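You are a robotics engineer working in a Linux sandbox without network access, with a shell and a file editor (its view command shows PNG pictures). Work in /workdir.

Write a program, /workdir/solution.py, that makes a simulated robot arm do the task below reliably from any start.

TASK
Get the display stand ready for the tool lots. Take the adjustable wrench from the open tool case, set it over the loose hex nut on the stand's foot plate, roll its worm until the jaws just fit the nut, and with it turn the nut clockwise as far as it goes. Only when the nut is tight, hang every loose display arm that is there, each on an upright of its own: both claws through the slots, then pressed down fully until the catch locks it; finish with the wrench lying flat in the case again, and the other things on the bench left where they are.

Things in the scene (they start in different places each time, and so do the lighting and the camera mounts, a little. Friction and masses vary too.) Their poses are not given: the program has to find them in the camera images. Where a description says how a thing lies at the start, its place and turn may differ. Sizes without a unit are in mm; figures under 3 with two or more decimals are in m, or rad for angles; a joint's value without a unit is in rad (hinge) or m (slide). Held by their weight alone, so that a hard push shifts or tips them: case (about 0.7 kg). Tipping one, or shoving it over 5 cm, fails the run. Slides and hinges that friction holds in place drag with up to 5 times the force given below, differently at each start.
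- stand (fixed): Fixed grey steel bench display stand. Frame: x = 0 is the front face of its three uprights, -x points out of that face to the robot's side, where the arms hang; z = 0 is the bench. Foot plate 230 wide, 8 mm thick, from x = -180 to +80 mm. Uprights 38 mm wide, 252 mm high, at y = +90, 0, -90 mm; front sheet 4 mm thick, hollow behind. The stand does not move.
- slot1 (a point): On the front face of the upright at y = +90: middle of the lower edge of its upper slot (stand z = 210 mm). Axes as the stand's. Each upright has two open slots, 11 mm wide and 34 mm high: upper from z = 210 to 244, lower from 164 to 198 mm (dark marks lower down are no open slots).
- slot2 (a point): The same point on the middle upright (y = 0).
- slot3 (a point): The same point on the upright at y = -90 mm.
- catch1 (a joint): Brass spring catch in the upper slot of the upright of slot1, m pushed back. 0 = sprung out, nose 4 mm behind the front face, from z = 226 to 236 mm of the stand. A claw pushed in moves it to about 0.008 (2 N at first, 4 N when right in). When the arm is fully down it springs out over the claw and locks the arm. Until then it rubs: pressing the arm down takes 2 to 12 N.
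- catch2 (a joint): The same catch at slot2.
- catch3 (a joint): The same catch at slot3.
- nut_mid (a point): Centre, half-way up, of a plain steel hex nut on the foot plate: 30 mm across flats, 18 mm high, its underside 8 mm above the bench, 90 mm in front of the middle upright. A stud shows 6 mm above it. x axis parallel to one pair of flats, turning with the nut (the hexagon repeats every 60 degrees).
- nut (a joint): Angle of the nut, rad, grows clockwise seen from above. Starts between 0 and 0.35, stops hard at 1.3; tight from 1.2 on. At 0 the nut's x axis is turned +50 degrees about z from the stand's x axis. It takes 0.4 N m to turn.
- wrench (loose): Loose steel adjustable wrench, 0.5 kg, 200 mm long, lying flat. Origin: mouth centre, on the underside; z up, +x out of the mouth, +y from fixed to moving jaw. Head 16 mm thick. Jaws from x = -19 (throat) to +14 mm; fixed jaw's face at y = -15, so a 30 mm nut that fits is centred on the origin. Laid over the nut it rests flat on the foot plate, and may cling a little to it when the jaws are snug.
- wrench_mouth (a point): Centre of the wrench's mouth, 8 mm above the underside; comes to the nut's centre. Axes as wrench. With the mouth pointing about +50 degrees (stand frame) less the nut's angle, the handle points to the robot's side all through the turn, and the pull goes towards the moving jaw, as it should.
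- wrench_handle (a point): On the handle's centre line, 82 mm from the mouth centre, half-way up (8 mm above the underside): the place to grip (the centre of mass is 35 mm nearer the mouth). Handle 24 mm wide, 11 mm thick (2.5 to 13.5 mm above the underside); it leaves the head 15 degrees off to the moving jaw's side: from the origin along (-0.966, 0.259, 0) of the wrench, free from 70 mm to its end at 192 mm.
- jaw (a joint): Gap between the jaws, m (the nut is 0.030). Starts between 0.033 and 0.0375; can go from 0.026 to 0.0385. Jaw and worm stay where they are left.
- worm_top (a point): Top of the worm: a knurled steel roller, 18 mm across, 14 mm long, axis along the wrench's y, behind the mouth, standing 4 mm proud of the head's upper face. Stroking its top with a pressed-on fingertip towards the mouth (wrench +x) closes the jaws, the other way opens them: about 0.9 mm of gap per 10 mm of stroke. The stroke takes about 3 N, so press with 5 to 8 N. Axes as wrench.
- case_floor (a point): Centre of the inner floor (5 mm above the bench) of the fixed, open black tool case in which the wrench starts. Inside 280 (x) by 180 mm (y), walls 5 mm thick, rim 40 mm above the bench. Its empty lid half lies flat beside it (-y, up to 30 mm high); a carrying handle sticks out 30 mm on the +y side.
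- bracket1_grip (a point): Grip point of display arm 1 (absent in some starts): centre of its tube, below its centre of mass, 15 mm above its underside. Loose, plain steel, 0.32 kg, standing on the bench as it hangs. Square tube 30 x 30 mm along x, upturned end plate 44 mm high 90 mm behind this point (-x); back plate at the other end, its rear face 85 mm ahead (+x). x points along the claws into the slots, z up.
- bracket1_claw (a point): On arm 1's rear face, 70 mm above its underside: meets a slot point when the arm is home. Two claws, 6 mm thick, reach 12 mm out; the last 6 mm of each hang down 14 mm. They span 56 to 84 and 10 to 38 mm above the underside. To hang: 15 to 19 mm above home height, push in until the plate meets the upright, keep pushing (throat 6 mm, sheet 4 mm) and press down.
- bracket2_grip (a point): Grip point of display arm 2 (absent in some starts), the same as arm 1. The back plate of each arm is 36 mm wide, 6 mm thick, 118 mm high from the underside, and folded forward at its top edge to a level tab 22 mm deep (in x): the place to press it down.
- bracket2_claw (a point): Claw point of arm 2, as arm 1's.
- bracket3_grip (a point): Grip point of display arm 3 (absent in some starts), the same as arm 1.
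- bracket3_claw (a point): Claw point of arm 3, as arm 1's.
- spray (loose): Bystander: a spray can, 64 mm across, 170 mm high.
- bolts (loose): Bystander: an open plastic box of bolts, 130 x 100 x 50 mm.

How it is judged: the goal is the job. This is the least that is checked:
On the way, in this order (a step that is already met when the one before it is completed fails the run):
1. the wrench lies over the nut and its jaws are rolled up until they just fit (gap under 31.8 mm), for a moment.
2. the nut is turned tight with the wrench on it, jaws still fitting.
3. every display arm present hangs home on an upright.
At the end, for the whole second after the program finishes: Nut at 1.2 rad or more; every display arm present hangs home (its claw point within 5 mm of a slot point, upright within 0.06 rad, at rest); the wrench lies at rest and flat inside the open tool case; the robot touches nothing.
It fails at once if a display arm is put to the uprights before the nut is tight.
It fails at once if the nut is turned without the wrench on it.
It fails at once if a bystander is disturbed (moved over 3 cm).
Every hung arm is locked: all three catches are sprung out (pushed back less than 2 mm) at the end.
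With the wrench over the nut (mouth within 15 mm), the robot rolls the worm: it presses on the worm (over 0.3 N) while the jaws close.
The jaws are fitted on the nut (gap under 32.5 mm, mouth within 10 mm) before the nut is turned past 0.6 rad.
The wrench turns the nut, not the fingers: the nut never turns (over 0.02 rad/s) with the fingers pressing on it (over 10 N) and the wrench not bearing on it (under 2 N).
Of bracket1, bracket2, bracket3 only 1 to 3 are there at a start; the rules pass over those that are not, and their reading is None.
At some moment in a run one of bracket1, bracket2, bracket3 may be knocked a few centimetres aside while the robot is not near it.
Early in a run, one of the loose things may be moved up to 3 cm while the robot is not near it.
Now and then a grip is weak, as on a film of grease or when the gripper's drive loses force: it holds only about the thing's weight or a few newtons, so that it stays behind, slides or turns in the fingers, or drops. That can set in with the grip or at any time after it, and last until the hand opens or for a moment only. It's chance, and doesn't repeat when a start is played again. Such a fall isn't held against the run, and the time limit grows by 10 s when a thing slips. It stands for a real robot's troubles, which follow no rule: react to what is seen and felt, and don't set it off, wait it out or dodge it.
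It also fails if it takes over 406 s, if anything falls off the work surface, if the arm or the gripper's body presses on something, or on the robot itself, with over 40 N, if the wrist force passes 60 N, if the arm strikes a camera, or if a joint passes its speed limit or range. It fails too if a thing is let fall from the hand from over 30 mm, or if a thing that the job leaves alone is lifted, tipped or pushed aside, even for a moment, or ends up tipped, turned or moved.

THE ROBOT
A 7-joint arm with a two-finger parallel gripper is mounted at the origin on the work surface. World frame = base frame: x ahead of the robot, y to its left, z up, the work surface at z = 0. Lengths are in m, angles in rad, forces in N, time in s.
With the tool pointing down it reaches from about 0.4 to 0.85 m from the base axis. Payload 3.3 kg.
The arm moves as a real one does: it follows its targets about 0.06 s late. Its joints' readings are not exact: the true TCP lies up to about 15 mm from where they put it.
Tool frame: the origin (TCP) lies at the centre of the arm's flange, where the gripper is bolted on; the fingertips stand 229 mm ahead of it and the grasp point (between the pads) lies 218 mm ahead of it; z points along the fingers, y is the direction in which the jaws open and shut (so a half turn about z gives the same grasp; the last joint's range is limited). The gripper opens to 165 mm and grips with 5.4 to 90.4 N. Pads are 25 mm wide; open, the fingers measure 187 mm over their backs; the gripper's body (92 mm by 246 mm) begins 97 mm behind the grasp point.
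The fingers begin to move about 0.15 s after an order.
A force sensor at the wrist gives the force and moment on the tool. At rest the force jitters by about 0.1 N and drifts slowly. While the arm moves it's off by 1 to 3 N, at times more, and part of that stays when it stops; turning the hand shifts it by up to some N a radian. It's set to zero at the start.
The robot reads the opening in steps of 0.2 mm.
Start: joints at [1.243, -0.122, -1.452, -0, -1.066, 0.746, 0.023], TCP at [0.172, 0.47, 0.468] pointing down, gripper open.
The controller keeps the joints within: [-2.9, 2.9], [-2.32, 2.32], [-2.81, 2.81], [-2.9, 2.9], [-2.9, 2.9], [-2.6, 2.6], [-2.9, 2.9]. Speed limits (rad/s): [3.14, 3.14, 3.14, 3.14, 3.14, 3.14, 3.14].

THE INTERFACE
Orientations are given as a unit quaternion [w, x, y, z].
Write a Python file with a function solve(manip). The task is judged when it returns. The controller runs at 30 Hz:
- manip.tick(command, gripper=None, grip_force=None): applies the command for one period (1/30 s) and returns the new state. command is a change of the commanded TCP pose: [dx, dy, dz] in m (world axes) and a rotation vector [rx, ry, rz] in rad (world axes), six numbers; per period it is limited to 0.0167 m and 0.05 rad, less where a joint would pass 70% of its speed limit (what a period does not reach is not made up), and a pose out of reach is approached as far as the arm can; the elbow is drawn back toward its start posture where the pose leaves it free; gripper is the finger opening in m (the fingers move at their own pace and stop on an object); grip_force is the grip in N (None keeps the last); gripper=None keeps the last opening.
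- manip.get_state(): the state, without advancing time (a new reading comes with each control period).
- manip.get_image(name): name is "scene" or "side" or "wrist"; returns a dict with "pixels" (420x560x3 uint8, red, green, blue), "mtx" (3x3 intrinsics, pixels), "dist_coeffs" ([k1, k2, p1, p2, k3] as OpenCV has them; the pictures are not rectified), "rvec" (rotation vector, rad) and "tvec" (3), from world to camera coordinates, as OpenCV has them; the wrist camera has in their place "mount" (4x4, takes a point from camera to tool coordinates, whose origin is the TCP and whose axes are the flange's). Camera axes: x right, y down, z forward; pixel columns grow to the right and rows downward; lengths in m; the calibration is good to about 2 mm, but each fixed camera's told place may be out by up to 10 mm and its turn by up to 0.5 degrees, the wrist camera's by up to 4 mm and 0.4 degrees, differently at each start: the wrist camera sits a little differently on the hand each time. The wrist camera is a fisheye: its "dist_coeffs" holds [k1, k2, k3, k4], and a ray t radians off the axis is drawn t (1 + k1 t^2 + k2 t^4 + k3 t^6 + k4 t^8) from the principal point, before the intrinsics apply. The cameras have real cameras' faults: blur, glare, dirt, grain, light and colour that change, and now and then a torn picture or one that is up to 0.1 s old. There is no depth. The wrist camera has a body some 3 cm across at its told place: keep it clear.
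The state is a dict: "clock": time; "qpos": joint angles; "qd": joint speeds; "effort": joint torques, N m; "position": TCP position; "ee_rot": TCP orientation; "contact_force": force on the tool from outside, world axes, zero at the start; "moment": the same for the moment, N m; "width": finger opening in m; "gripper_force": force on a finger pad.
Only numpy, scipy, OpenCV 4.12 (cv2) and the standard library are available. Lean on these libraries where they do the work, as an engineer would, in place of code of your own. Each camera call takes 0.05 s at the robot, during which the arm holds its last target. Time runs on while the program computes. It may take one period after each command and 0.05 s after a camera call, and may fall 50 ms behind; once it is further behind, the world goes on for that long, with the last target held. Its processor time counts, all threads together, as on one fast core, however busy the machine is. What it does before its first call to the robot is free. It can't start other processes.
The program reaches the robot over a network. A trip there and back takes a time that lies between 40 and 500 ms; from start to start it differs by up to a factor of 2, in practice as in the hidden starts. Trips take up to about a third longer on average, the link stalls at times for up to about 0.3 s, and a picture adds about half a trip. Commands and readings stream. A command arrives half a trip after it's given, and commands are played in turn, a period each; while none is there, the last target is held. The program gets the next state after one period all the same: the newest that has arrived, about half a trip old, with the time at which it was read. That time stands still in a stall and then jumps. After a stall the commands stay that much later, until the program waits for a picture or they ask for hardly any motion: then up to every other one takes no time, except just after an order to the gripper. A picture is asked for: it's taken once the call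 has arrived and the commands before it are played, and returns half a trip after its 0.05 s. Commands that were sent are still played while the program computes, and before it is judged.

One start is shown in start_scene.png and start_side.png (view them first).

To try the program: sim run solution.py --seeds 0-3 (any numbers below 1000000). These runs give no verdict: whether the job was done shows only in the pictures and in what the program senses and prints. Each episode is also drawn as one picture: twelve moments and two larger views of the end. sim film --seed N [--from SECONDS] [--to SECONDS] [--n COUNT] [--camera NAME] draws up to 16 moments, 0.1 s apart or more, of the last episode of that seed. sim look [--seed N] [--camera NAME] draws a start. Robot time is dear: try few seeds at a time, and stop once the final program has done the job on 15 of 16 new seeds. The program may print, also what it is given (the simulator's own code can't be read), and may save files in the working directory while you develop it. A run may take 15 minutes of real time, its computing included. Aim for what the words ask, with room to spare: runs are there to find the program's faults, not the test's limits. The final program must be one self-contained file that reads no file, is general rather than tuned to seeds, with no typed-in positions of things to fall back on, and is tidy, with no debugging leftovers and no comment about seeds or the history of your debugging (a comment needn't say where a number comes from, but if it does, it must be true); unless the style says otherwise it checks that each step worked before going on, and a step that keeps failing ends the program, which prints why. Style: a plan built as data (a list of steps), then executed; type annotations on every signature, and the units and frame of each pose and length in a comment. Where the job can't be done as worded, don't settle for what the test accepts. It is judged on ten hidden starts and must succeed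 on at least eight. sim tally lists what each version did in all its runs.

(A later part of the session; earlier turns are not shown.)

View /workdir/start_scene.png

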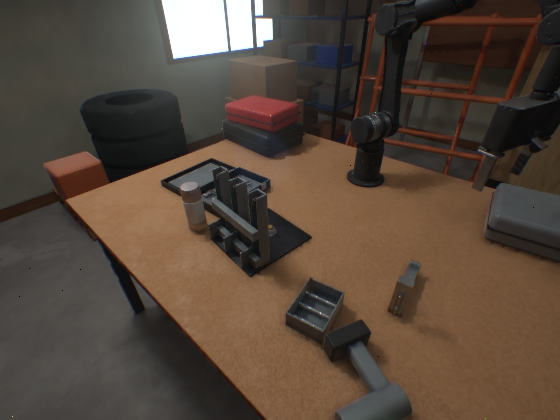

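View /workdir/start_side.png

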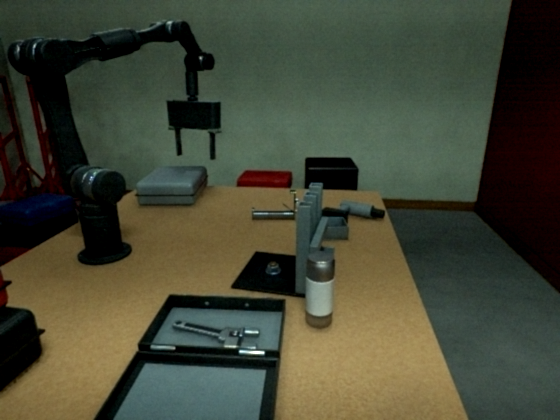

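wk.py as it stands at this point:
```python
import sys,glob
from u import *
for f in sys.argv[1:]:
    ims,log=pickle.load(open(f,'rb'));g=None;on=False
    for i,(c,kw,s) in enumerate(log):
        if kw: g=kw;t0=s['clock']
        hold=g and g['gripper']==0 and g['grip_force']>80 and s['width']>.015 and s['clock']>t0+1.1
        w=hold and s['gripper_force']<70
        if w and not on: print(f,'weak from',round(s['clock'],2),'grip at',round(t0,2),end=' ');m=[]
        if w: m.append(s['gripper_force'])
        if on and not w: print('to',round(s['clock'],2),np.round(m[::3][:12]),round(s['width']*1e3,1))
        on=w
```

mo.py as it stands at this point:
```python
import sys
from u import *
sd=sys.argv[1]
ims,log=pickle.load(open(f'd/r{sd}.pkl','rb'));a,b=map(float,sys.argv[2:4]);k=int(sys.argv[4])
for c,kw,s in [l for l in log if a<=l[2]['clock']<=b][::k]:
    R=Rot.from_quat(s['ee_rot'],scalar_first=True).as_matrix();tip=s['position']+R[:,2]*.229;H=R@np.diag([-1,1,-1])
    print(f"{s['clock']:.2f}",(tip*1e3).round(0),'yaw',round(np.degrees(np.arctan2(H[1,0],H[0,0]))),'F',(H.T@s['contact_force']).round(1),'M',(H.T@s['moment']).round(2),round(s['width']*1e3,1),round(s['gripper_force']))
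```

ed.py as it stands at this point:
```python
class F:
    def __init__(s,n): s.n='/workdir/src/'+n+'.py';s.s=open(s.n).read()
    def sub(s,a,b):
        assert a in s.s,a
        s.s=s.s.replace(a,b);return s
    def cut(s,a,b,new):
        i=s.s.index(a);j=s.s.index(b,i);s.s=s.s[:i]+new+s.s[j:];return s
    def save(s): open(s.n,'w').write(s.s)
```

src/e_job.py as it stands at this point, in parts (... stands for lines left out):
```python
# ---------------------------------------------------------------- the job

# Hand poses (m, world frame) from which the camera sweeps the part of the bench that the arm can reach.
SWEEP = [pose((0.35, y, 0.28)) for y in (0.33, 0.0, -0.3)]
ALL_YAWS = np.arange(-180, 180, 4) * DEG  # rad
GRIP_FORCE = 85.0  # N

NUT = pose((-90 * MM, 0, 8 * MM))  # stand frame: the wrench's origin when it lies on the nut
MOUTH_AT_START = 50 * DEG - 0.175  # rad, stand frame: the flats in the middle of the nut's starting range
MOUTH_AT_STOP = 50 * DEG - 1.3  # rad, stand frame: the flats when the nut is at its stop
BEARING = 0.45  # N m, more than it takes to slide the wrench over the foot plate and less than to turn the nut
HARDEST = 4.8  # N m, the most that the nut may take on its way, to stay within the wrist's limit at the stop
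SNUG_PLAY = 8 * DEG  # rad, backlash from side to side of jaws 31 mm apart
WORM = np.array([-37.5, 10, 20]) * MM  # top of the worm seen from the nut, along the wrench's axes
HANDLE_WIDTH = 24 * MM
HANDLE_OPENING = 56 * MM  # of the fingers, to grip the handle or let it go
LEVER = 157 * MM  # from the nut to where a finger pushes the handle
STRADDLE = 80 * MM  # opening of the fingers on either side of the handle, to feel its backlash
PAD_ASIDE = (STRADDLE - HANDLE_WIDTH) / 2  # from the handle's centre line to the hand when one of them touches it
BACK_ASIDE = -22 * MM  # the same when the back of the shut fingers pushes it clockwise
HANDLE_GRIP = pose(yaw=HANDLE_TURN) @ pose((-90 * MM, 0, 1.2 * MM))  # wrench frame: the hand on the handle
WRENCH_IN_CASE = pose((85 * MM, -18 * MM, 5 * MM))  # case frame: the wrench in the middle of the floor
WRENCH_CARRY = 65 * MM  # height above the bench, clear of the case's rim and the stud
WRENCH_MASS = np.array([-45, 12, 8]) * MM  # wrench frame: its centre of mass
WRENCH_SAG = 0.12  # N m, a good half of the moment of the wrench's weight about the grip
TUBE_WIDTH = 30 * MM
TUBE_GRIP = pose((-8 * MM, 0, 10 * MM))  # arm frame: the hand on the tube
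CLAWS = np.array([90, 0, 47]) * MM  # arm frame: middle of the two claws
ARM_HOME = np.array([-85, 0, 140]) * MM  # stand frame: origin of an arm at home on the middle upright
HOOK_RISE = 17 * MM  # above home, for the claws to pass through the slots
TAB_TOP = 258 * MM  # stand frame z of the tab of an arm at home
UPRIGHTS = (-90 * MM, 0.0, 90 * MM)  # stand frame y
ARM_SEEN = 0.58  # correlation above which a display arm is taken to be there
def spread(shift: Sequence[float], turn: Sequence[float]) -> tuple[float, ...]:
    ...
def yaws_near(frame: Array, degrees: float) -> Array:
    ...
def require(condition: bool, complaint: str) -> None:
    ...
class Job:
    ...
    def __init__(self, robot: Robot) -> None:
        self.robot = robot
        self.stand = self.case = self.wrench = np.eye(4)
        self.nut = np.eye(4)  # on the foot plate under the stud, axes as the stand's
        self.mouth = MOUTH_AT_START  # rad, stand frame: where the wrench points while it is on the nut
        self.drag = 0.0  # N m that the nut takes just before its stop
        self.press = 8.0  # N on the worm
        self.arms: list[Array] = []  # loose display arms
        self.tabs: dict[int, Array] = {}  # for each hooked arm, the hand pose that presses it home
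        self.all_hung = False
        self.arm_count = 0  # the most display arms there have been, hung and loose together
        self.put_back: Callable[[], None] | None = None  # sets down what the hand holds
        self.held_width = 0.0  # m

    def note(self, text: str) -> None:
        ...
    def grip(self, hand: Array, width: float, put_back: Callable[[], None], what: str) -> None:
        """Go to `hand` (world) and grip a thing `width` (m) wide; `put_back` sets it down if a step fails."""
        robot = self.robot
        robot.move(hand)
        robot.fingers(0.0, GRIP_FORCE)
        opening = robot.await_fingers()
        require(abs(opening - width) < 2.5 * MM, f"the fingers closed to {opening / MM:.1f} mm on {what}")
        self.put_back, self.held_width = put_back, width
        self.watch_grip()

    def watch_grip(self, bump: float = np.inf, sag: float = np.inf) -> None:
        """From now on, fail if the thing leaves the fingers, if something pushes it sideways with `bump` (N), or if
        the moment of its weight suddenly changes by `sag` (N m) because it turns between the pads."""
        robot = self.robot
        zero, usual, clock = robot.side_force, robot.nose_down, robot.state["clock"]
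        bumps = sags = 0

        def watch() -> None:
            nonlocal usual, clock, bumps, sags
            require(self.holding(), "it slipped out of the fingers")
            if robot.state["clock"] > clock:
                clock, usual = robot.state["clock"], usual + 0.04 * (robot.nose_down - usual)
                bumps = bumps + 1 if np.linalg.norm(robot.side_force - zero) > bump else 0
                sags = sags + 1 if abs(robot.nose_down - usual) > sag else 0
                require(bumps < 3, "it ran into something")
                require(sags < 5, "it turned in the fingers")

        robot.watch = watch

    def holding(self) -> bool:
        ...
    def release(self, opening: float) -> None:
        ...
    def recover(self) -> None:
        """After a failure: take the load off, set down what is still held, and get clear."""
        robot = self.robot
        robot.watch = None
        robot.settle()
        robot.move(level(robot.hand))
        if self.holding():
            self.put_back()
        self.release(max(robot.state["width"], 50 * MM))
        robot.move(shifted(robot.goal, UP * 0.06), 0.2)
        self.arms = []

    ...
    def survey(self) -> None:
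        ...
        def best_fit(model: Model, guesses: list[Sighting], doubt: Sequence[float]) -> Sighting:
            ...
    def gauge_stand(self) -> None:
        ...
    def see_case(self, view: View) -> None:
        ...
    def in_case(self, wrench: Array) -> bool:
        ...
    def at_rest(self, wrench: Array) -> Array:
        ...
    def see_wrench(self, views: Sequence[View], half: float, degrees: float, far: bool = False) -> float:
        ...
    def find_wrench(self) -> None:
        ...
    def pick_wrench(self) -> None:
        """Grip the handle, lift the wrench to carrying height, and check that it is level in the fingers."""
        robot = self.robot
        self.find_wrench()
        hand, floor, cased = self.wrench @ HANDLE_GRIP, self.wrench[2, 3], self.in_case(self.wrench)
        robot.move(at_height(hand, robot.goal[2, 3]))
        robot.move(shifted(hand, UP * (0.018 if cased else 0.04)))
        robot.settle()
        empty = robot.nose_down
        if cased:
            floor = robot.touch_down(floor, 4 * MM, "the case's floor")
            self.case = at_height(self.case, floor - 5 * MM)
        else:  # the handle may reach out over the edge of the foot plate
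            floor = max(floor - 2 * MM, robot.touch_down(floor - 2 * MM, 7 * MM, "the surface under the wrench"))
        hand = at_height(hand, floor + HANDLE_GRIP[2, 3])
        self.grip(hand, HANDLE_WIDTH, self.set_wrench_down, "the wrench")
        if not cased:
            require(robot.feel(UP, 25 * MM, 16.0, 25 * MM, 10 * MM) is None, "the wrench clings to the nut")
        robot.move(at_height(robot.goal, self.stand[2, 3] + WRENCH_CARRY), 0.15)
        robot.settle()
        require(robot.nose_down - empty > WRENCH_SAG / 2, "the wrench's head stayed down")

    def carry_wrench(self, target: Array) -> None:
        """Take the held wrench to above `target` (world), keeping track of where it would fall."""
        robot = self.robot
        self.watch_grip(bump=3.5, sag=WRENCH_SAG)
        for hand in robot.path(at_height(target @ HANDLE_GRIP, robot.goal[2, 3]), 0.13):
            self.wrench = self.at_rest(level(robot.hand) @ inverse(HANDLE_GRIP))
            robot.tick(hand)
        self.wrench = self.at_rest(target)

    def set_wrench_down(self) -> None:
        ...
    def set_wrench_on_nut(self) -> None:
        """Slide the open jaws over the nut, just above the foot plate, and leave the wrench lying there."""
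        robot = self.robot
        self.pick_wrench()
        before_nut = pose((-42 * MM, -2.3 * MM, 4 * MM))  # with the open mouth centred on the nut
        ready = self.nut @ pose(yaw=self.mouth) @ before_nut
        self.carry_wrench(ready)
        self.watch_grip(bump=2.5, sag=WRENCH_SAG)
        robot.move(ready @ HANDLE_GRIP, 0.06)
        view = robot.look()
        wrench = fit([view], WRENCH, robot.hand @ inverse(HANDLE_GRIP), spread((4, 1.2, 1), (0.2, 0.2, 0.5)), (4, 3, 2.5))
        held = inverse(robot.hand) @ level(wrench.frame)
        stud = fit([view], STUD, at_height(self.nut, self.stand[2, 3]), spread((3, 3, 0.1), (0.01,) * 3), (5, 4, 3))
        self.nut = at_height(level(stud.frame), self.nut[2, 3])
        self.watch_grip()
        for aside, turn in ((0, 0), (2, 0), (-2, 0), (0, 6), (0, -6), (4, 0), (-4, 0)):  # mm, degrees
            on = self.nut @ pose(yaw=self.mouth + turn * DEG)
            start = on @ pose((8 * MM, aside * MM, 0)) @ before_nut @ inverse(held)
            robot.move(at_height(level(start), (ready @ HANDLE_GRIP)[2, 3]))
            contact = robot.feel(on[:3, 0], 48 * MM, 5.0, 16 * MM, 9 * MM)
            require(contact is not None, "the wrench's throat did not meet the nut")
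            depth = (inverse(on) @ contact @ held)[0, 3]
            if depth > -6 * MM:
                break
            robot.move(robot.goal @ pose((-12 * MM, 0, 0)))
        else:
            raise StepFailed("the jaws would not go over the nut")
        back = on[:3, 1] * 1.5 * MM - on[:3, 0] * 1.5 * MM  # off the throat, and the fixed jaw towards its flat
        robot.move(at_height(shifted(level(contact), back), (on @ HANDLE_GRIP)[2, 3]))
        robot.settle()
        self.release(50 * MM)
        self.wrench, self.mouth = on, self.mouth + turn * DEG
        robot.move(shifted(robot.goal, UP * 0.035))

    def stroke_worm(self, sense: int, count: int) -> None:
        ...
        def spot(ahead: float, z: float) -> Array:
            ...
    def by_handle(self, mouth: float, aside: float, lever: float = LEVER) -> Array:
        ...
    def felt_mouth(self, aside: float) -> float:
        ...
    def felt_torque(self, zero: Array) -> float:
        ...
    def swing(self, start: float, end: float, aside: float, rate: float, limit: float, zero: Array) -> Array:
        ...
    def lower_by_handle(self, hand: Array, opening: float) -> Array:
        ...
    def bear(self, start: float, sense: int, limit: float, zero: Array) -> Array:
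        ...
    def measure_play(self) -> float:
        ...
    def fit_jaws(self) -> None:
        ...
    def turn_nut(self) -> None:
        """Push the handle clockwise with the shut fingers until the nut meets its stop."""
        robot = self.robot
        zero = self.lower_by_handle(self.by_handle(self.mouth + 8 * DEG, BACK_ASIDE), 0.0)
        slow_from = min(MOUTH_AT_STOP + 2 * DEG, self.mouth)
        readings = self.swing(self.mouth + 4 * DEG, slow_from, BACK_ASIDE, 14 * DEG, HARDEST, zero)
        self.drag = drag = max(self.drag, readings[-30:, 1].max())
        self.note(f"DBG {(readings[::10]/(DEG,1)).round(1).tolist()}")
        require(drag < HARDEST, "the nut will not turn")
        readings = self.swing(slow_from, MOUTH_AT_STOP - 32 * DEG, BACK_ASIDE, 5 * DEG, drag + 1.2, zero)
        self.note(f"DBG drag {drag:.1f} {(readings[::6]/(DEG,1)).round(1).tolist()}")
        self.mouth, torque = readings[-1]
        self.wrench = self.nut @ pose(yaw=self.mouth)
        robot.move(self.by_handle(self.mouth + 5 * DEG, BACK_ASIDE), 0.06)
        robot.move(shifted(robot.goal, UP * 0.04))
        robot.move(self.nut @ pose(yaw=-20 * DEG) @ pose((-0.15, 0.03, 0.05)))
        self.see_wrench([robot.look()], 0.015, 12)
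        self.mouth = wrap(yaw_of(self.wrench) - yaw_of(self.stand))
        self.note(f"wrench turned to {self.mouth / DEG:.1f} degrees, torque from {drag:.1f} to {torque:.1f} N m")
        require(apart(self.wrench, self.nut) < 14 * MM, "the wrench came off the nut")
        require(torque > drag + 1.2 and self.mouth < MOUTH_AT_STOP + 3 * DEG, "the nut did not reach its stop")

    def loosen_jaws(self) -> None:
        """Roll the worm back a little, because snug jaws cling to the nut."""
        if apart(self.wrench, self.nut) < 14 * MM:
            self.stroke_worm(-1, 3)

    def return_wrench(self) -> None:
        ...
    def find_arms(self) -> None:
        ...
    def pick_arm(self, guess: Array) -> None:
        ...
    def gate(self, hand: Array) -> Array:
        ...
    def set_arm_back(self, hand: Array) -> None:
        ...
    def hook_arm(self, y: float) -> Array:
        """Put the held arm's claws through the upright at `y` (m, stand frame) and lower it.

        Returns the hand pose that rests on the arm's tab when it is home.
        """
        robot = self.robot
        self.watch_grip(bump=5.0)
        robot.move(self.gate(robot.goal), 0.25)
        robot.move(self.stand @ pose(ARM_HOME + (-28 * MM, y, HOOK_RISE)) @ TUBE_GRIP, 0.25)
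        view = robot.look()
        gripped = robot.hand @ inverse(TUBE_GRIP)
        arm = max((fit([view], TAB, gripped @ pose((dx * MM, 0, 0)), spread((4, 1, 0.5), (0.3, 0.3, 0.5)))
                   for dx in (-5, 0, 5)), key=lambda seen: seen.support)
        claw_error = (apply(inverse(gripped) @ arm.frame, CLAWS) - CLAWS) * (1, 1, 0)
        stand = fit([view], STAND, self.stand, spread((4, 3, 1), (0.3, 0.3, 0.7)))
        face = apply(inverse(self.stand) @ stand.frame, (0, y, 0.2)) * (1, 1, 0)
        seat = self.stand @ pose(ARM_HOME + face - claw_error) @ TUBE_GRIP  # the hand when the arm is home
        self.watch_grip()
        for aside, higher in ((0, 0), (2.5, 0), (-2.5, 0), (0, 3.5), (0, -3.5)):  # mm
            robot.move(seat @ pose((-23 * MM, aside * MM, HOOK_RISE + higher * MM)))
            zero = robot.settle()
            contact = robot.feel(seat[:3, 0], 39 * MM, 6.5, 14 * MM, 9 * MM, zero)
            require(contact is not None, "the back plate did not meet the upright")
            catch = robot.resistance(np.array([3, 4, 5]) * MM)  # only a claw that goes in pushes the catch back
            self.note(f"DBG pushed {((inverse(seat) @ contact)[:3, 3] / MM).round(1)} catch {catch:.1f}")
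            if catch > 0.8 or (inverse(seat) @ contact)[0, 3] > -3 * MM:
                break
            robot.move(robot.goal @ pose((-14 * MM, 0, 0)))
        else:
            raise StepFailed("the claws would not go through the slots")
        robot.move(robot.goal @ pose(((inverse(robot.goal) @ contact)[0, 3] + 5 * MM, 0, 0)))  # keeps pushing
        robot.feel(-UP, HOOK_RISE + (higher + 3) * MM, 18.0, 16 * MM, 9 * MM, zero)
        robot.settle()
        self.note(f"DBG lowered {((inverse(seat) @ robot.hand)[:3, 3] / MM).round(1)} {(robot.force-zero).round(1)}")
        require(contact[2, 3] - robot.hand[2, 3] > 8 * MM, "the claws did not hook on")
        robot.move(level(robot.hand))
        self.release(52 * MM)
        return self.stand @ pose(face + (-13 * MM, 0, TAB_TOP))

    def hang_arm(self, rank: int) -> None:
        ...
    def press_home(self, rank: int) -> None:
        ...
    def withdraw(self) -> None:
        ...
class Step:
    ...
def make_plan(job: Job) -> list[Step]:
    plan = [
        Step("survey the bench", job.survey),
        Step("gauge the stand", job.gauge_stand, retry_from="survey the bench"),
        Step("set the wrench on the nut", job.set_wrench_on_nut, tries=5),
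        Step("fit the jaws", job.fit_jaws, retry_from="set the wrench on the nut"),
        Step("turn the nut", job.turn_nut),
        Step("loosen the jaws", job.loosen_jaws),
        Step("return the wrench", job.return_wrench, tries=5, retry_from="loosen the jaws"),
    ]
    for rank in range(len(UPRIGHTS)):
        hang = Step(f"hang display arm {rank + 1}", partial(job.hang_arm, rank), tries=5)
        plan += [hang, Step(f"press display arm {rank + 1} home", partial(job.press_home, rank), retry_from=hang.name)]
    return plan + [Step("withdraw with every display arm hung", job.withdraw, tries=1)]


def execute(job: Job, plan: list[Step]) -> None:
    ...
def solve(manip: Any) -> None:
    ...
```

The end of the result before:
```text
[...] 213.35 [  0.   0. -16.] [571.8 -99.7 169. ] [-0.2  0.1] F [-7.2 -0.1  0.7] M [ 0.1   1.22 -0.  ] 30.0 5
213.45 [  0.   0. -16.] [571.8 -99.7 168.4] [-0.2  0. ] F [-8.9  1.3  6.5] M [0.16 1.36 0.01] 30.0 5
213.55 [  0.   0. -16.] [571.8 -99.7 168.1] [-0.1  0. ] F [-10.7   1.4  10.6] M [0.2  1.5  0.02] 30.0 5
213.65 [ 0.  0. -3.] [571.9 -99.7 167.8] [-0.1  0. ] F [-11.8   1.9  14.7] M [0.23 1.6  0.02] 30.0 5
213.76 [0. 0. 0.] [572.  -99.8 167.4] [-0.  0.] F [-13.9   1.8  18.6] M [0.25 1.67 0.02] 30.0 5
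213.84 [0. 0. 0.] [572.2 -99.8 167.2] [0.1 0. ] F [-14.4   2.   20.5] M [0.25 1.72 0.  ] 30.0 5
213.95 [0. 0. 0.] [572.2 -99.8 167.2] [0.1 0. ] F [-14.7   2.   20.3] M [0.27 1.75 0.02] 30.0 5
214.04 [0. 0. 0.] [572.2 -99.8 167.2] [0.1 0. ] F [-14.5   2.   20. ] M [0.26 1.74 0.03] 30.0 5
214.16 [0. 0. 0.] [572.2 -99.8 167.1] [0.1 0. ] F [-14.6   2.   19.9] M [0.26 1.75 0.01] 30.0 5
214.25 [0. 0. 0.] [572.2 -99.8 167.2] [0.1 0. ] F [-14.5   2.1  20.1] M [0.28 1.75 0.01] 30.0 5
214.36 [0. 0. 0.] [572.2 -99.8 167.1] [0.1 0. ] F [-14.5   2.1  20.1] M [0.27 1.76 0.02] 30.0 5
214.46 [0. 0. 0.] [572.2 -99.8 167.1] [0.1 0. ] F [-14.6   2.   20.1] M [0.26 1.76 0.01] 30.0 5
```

```bash
cd /workdir && sed -i 's/<70/<81/' wk.py && python3 wk.py d/r2.pkl d/r5.pkl d/r6.pkl d/r9.pkl; python3 mo.py 2 142.8 146 3; python3 mo.py 9 24.9 25.5 1;python3 mo.py 9 236 236.6 1
```

```text
d/r2.pkl weak from 117.03 grip at 115.92 to 117.89 [17. 17. 17. 17. 17. 17. 17. 17. 17.] 10.0
d/r2.pkl weak from 143.43 grip at 142.32 to 145.32 [65. 66. 66. 66. 66. 66. 66. 66. 66. 66. 66. 66.] 23.1
d/r6.pkl weak from 64.45 grip at 60.53 to 64.48 [48.] 23.5
d/r9.pkl weak from 25.17 grip at 22.12 to 25.25 [72.] 23.5
d/r9.pkl weak from 236.24 grip at 229.25 to 236.32 [65.] 29.5
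142.80 [515.  62.  15.] yaw -49 F [1.5 3.  3.3] M [ 0.59 -0.11  0.02] 31.5 2
142.88 [514.  61.  15.] yaw -49 F [-0.9  2.7  3.2] M [ 0.73  0.29 -0.02] 23.5 86
142.97 [514.  61.  15.] yaw -49 F [-1.4  3.4  1.5] M [0.95 0.31 0.12] 23.5 86
143.10 [513.  60.  15.] yaw -49 F [-0.   0.7  1.3] M [0.46 0.01 0.09] 23.6 67
143.20 [513.  59.  15.] yaw -49 F [-0.6  0.8 -0.3] M [0.44 0.07 0.11] 23.6 65
143.28 [512.  59.  15.] yaw -49 F [-0.4  0.5 -1.5] M [0.38 0.06 0.1 ] 23.6 65
143.39 [512.  59.  15.] yaw -49 F [-0.6  0.8 -2.8] M [0.32 0.07 0.1 ] 23.6 65
143.47 [512.  59.  15.] yaw -49 F [-0.5  0.7 -3.3] M [0.29 0.11 0.07] 23.6 66
143.58 [512.  58.  15.] yaw -49 F [-0.5  0.3 -3.1] M [0.23 0.12 0.07] 23.6 66
143.68 [512.  58.  16.] yaw -49 F [-0.4  0.2 -3.7] M [0.21 0.01 0.06] 23.6 66
143.78 [513.  58.  19.] yaw -49 F [-0.3 -0.3 -3.3] M [ 0.06 -0.03  0.03] 23.6 66
143.88 [513.  58.  21.] yaw -49 F [-0.2 -0.6 -2.8] M [ 0.01 -0.06  0.03] 23.6 66
143.99 [514.  58.  24.] yaw -49 F [ 0.6 -0.2 -3.3] M [ 0.01 -0.07  0.02] 23.6 66
144.10 [514.  58.  27.] yaw -49 F [ 0.2 -0.1 -3.7] M [ 0.06 -0.06  0.05] 23.6 66
144.18 [514.  57.  29.] yaw -49 F [-0.1  0.4 -3.6] M [ 0.02 -0.09  0.03] 23.6 66
144.29 [514.  57.  32.] yaw -49 F [-0.1  0.1 -3.9] M [ 0.02 -0.08  0.04] 23.5 66
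144.39 [514.  57.  34.] yaw -49 F [-0.3 -0.4 -4. ] M [ 0.05 -0.1   0.06] 23.5 66
144.49 [514.  57.  37.] yaw -49 F [ 0.9 -0.3 -3.4] M [-0.05 -0.16  0.  ] 23.5 66
144.59 [514.  58.  39.] yaw -49 F [ 0.3 -0.6 -4.1] M [-0.07 -0.15 -0.  ] 23.5 66
144.69 [514.  58.  41.] yaw -49 F [ 0.9 -0.5 -2.4] M [-0.07 -0.17  0.01] 23.5 66
144.78 [514.  58.  41.] yaw -49 F [ 0.7 -0.4 -3.4] M [-0.11 -0.16 -0.  ] 23.5 66
144.88 [514.  59.  41.] yaw -49 F [ 0.6 -0.3 -2.9] M [-0.16 -0.16 -0.02] 23.5 66
145.00 [514.  59.  41.] yaw -49 F [ 0.5 -0.9 -3.1] M [-0.19 -0.18 -0.03] 23.5 66
145.10 [514.  59.  41.] yaw -49 F [ 0.5 -0.8 -3.2] M [-0.19 -0.16 -0.05] 23.5 66
145.19 [513.  59.  42.] yaw -49 F [ 1.3 -0.7 -4.5] M [-0.04 -0.2  -0.01] 23.5 66
145.30 [513.  59.  49.] yaw -49 F [ 0.  -0.9 -3.1] M [-0.05 -0.15  0.01] 23.3 66
145.38 [513.  59.  57.] yaw -49 F [ 0.3 -0.9 -4.7] M [ 0.05  0.21 -0.01] 23.0 85
145.50 [513.  60.  70.] yaw -49 F [ 1.5  0.1 -2.8] M [ 0.    0.17 -0.01] 23.0 85
145.56 [513.  60.  73.] yaw -49 F [ 0.3 -0.2 -2.1] M [ 0.03  0.15 -0.01] 23.0 85
145.56 [513.  60.  73.] yaw -49 F [ 0.3 -0.2 -2.1] M [ 0.03  0.15 -0.01] 23.0 85
145.78 [514.  60.  73.] yaw -49 F [ 0.1 -0.1 -4.9] M [0.02 0.18 0.  ] 23.0 85
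145.89 [513.  60.  73.] yaw -49 F [ 0.1  0.  -4.7] M [ 0.01  0.18 -0.  ] 23.0 85
145.99 [513.  60.  73.] yaw -49 F [ 0.3 -0.1 -4.9] M [ 0.02  0.17 -0.01] 23.0 85
24.91 [ 481. -291.   73.] yaw 7 F [-1.1  0.5 -6.3] M [ 0.03  0.34 -0.01] 23.6 83
24.91 [ 481. -291.   73.] yaw 7 F [-1.1  0.5 -6.3] M [ 0.03  0.34 -0.01] 23.6 83
24.94 [ 481. -286.   73.] yaw 7 F [-0.5  0.4 -6.8] M [-0.03  0.25 -0.01] 23.6 83
24.98 [ 482. -279.   73.] yaw 8 F [ 0.  -0.1 -6. ] M [-0.06  0.21 -0.01] 23.6 83
25.02 [ 482. -274.   73.] yaw 9 F [-0.7  0.1 -5.5] M [-0.07  0.22 -0.03] 23.6 83
25.07 [ 482. -266.   73.] yaw 10 F [-0.1 -0.5 -5. ] M [-0.05  0.25 -0.04] 23.6 83
25.10 [ 481. -261.   73.] yaw 11 F [-0.8  1.1 -4.7] M [-0.04  0.28 -0.02] 23.6 83
25.14 [ 481. -255.   73.] yaw 12 F [-0.8  1.8 -5.3] M [-0.04  0.27 -0.02] 23.6 83
25.17 [ 481. -251.   73.] yaw 12 F [-0.5  3.1 -1.9] M [ 0.3  -0.01 -0.02] 23.5 72
25.20 [ 482. -246.   73.] yaw 13 F [ 0.1  1.5 -1.9] M [ 0.02  0.   -0.02] 23.6 53
25.25 [ 482. -238.   73.] yaw 14 F [-0.5 -0.4 -7.9] M [0.03 0.12 0.  ] 23.5 85
25.28 [ 482. -233.   73.] yaw 15 F [-0.6  0.3 -5.5] M [-0.02  0.15 -0.01] 23.3 85
25.29 [ 482. -231.   73.] yaw 15 F [-0.4  0.2 -6. ] M [-0.06  0.22 -0.  ] 23.3 85
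25.32 [ 481. -226.   73.] yaw 16 F [-2.   0.2 -6.2] M [0.05 0.32 0.  ] 23.3 85
25.38 [ 481. -217.   73.] yaw 17 F [-1.9  0.3 -4.4] M [-0.01  0.27 -0.  ] 23.3 85
25.42 [ 481. -212.   73.] yaw 18 F [-1.   0.5 -4.6] M [ 0.06  0.19 -0.02] 23.3 85
25.44 [ 481. -208.   73.] yaw 18 F [-0.3 -0.  -2.7] M [-0.02  0.24 -0.  ] 23.3 85
25.48 [ 481. -204.   73.] yaw 19 F [-0.9 -0.7 -4. ] M [-0.03  0.26  0.  ] 23.3 85
25.50 [ 482. -200.   73.] yaw 20 F [-0.6  0.3 -4.1] M [-0.01  0.23  0.01] 23.3 85
236.03 [ 557. -118.  176.] yaw 7 F [ 4.2  6.7 -1. ] M [ 1.61 -0.87  0.63] 29.7 88
236.05 [ 557. -119.  176.] yaw 7 F [ 5.4  6.9 -1.5] M [ 1.65 -1.18  0.69] 29.7 88
236.08 [ 557. -119.  176.] yaw 7 F [ 6.6  7.  -1.9] M [ 1.67 -1.47  0.73] 29.7 87
236.12 [ 556. -119.  176.] yaw 7 F [ 6.7  6.7 -1.6] M [ 1.61 -1.55  0.67] 29.7 86
236.15 [ 555. -119.  177.] yaw 7 F [ 5.5  5.2 -0.7] M [ 1.46 -1.28  0.58] 29.7 86
236.19 [ 552. -120.  177.] yaw 7 F [ 3.   4.4 -1.4] M [ 1.21 -1.01  0.46] 29.7 86
236.22 [ 550. -120.  176.] yaw 7 F [ 3.2  5.  -1.1] M [ 1.12 -1.    0.44] 29.7 86
236.24 [ 549. -120.  176.] yaw 7 F [ 2.9  5.2 -0.2] M [ 1.16 -0.72  0.4 ] 29.7 65
236.28 [ 546. -120.  176.] yaw 7 F [1.1 4.6 0.1] M [ 0.94 -0.26  0.33] 30.0 26
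236.32 [ 543. -121.  176.] yaw 7 F [ 0.5  4.6 -0.8] M [ 1.05 -0.48  0.46] 29.5 86
236.36 [ 542. -121.  176.] yaw 7 F [ 4.2  5.  -0.7] M [ 1.22 -1.04  0.6 ] 29.5 86
236.37 [ 542. -121.  176.] yaw 7 F [ 4.7  5.1 -1.2] M [ 1.25 -1.14  0.63] 29.5 86
236.40 [ 542. -121.  176.] yaw 7 F [ 6.   5.4 -1.9] M [ 1.32 -1.3   0.68] 29.5 86
236.43 [ 541. -122.  176.] yaw 7 F [ 5.5  4.8 -0.5] M [ 1.24 -1.27  0.59] 29.5 86
236.47 [ 540. -122.  176.] yaw 7 F [ 4.1  4.5 -1.5] M [ 1.15 -1.05  0.5 ] 29.5 86
236.53 [ 538. -122.  176.] yaw 7 F [ 3.   3.9 -1.3] M [ 1.03 -0.87  0.42] 29.5 86
236.56 [ 538. -122.  176.] yaw 7 F [ 3.1  3.7 -0.6] M [ 1.01 -0.9   0.43] 29.5 86
236.58 [ 537. -122.  176.] yaw 7 F [ 3.1  3.9 -1.1] M [ 1.01 -0.93  0.44] 29.5 86
```

```bash
cd /workdir && python3 - <<'E'
from ed import F
f=F('e_job')
f.sub('''GRIP_FORCE = 85.0  # N
''','''GRIP_FORCE = 85.0  # N
FIRM = 0.92 * GRIP_FORCE  # N on a pad, below which the grip has gone weak
''')
f.sub('''mm on {what}")
''','''mm on {what}")
        require(robot.state["gripper_force"] > FIRM, f"the grip on {what} is weak")
''')
f.sub('''        """From now on, fail if the thing leaves the fingers, if something pushes it sideways with `bump` (N), or if
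        the moment of its weight suddenly changes by `sag` (N m) because it turns between the pads."""''','''        """From now on, fail if the grip goes weak or empty, if something pushes the thing sideways with `bump` (N),
        or if the moment of its weight suddenly changes by `sag` (N m) because it turns between the pads."""''')
f.sub('''"it slipped out of the fingers")
''','''"it slipped out of the fingers")
            require(robot.state["gripper_force"] > FIRM, "the grip went weak")
''')
f.cut('''        if not cased:
            require(robot.feel(UP''','''    def carry_wrench''','''        if apart(self.wrench, self.nut) < 25 * MM:
            self.draw_off_nut()
        robot.move(at_height(robot.goal, hand[2, 3] + 12 * MM), 0.05)
        robot.settle()
        require(robot.nose_down - empty > WRENCH_SAG / 2, "the wrench's head stayed down")
        self.watch_grip(sag=WRENCH_SAG)
        robot.move(at_height(robot.goal, self.stand[2, 3] + WRENCH_CARRY), 0.12)

    def draw_off_nut(self) -> None:
        """Pull the gripped wrench back off the nut, level, because lifting a clinging head would tilt it."""
        robot = self.robot
        start = robot.hand
        stuck = robot.feel(-self.wrench[:3, 0] + 0.08 * UP, 30 * MM, 18.0, 25 * MM, 14 * MM)
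        self.clings = stuck is not None or apart(robot.hand, start) < 22 * MM
        require(not self.clings, "the wrench clings to the nut")

''')
f.sub('''        robot = self.robot
        self.watch_grip()
        target = level(robot.goal)''','''        robot = self.robot
        robot.watch = None
        target = level(robot.goal)''')
f.sub('''        robot = self.robot
        self.watch_grip()
        if apart(robot.goal, hand) > 0.01:''','''        robot = self.robot
        if apart(robot.goal, hand) > 0.01:''')
f.sub('''        back = on[:3, 1] * 1.5''','''        robot.watch = None
        back = on[:3, 1] * 1.5''')
f.sub('''        robot.move(robot.goal @ pose(((inverse''','''        robot.watch = None  # with the claws in, lowering the arm is the quickest way to make it safe
        robot.move(robot.goal @ pose(((inverse''')
f.sub('''        if apart(self.wrench, self.nut) < 14 * MM:
            self.stroke_worm(-1, 3)
''','''        if self.clings:
            self.stroke_worm(-1, 3)
            self.clings = False
''')
f.sub('''        self.press = 8.0''','''        self.clings = False  # whether the jaws may be too snug to come off the nut
        self.press = 8.0''')
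f.sub('''        require(apart(self.wrench, self.nut) < 14 * MM, "the wrench came off the nut")
''','''        self.clings = apart(self.wrench, self.nut) < 14 * MM
        require(self.clings, "the wrench came off the nut")
''')
f.sub('tries=5, retry_from="loosen','tries=6, retry_from="loosen').sub("job.set_wrench_on_nut, tries=5","job.set_wrench_on_nut, tries=6")
f.save()
E
cat src/e_job.py | sed -n 195,290p
```

```text
        views = [without(view, self.case, CASE_WALLS) for view in views]
        centre = self.wrench[:3, 3]
        found = search(views, WRENCH, centre, (half, half), yaws_near(self.wrench, degrees), 2.5 * MM, 1)[0]
        if far:
            other = search(views, WRENCH, centre, (0.16, 0.16), ALL_YAWS, 3 * MM, 1)[0]
            found = other if other.support > found.support + 0.06 else found
        seen = fit(views, WRENCH, found.frame, spread((2, 2, 0.5), (0.2, 0.2, 1.5)), (3, 2.5, 2))
        self.wrench = self.at_rest(level(seen.frame))
        return found.support

    def find_wrench(self) -> None:
        """Look for the wrench around where it was last, first from higher up and then from close by."""
        robot = self.robot
        robot.fingers(HANDLE_OPENING)
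        bench, middle = self.stand[2, 3], self.wrench @ HANDLE_GRIP
        robot.travel(pose(middle[:3, 3], yaw_of(self.stand)) @ pose((-0.125, 0, 0.11)), bench + 0.09)
        high = robot.look()
        if apart(middle, self.case) < 0.2:
            self.see_case(high)
        self.see_wrench([high], 0.04, 26, far=True)
        robot.move(at_height(self.wrench @ HANDLE_GRIP @ pose((-0.05, 0, 0)), bench + 0.07))
        require(self.see_wrench([high, robot.look()], 0.012, 10) > 0.22, "the wrench was not seen")

    def pick_wrench(self) -> None:
        """Grip the handle, lift the wrench to carrying height, and check that it is level in the fingers."""
        robot = self.robot
        self.find_wrench()
        hand, floor, cased = self.wrench @ HANDLE_GRIP, self.wrench[2, 3], self.in_case(self.wrench)
        robot.move(at_height(hand, robot.goal[2, 3]))
        robot.move(shifted(hand, UP * (0.018 if cased else 0.04)))
        robot.settle()
        empty = robot.nose_down
        if cased:
            floor = robot.touch_down(floor, 4 * MM, "the case's floor")
            self.case = at_height(self.case, floor - 5 * MM)
        else:  # the handle may reach out over the edge of the foot plate
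            floor = max(floor - 2 * MM, robot.touch_down(floor - 2 * MM, 7 * MM, "the surface under the wrench"))
        hand = at_height(hand, floor + HANDLE_GRIP[2, 3])
        self.grip(hand, HANDLE_WIDTH, self.set_wrench_down, "the wrench")
        if apart(self.wrench, self.nut) < 25 * MM:
            self.draw_off_nut()
        robot.move(at_height(robot.goal, hand[2, 3] + 12 * MM), 0.05)
        robot.settle()
        require(robot.nose_down - empty > WRENCH_SAG / 2, "the wrench's head stayed down")
        self.watch_grip(sag=WRENCH_SAG)
        robot.move(at_height(robot.goal, self.stand[2, 3] + WRENCH_CARRY), 0.12)

    def draw_off_nut(self) -> None:
        """Pull the gripped wrench back off the nut, level, because lifting a clinging head would tilt it."""
        robot = self.robot
        start = robot.hand
        stuck = robot.feel(-self.wrench[:3, 0] + 0.08 * UP, 30 * MM, 18.0, 25 * MM, 14 * MM)
        self.clings = stuck is not None or apart(robot.hand, start) < 22 * MM
        require(not self.clings, "the wrench clings to the nut")

    def carry_wrench(self, target: Array) -> None:
        """Take the held wrench to above `target` (world), keeping track of where it would fall."""
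        robot = self.robot
        self.watch_grip(bump=3.5, sag=WRENCH_SAG)
        for hand in robot.path(at_height(target @ HANDLE_GRIP, robot.goal[2, 3]), 0.13):
            self.wrench = self.at_rest(level(robot.hand) @ inverse(HANDLE_GRIP))
            robot.tick(hand)
        self.wrench = self.at_rest(target)

    def set_wrench_down(self) -> None:
        """Lay the held wrench down, even if its head hangs, on the side of the case's wall where that head is."""
        robot = self.robot
        robot.watch = None
        target = level(robot.goal) @ inverse(HANDLE_GRIP)
        if (inverse(self.case) @ self.wrench)[1, 3] < 0.095:
            target = self.case @ WRENCH_IN_CASE
        else:
            nearest = apply(inverse(self.case) @ target, WRENCH.points)[:, 1].min()
            target = shifted(target, self.case[:3, 1] * max(0.0, 0.135 - nearest))  # clear of the case's handle
        self.wrench = self.at_rest(target)
        hand = self.wrench @ HANDLE_GRIP
        robot.move(at_height(hand, robot.goal[2, 3]), 0.06)
        robot.move(at_height(hand, min(robot.goal[2, 3], hand[2, 3] + 0.025)), 0.06)
        robot.touch_down(hand[2, 3], 5 * MM, "the wrench come to rest", limit=14.0)
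        self.release(HANDLE_OPENING)

    def set_wrench_on_nut(self) -> None:
        """Slide the open jaws over the nut, just above the foot plate, and leave the wrench lying there."""
        robot = self.robot
        self.pick_wrench()
        before_nut = pose((-42 * MM, -2.3 * MM, 4 * MM))  # with the open mouth centred on the nut
        ready = self.nut @ pose(yaw=self.mouth) @ before_nut
        self.carry_wrench(ready)
        self.watch_grip(bump=2.5, sag=WRENCH_SAG)
        robot.move(ready @ HANDLE_GRIP, 0.06)
        view = robot.look()
        wrench = fit([view], WRENCH, robot.hand @ inverse(HANDLE_GRIP), spread((4, 1.2, 1), (0.2, 0.2, 0.5)), (4, 3, 2.5))
        held = inverse(robot.hand) @ level(wrench.frame)
        stud = fit([view], STUD, at_height(self.nut, self.stand[2, 3]), spread((3, 3, 0.1), (0.01,) * 3), (5, 4, 3))
        self.nut = at_height(level(stud.frame), self.nut[2, 3])
        self.watch_grip()
```

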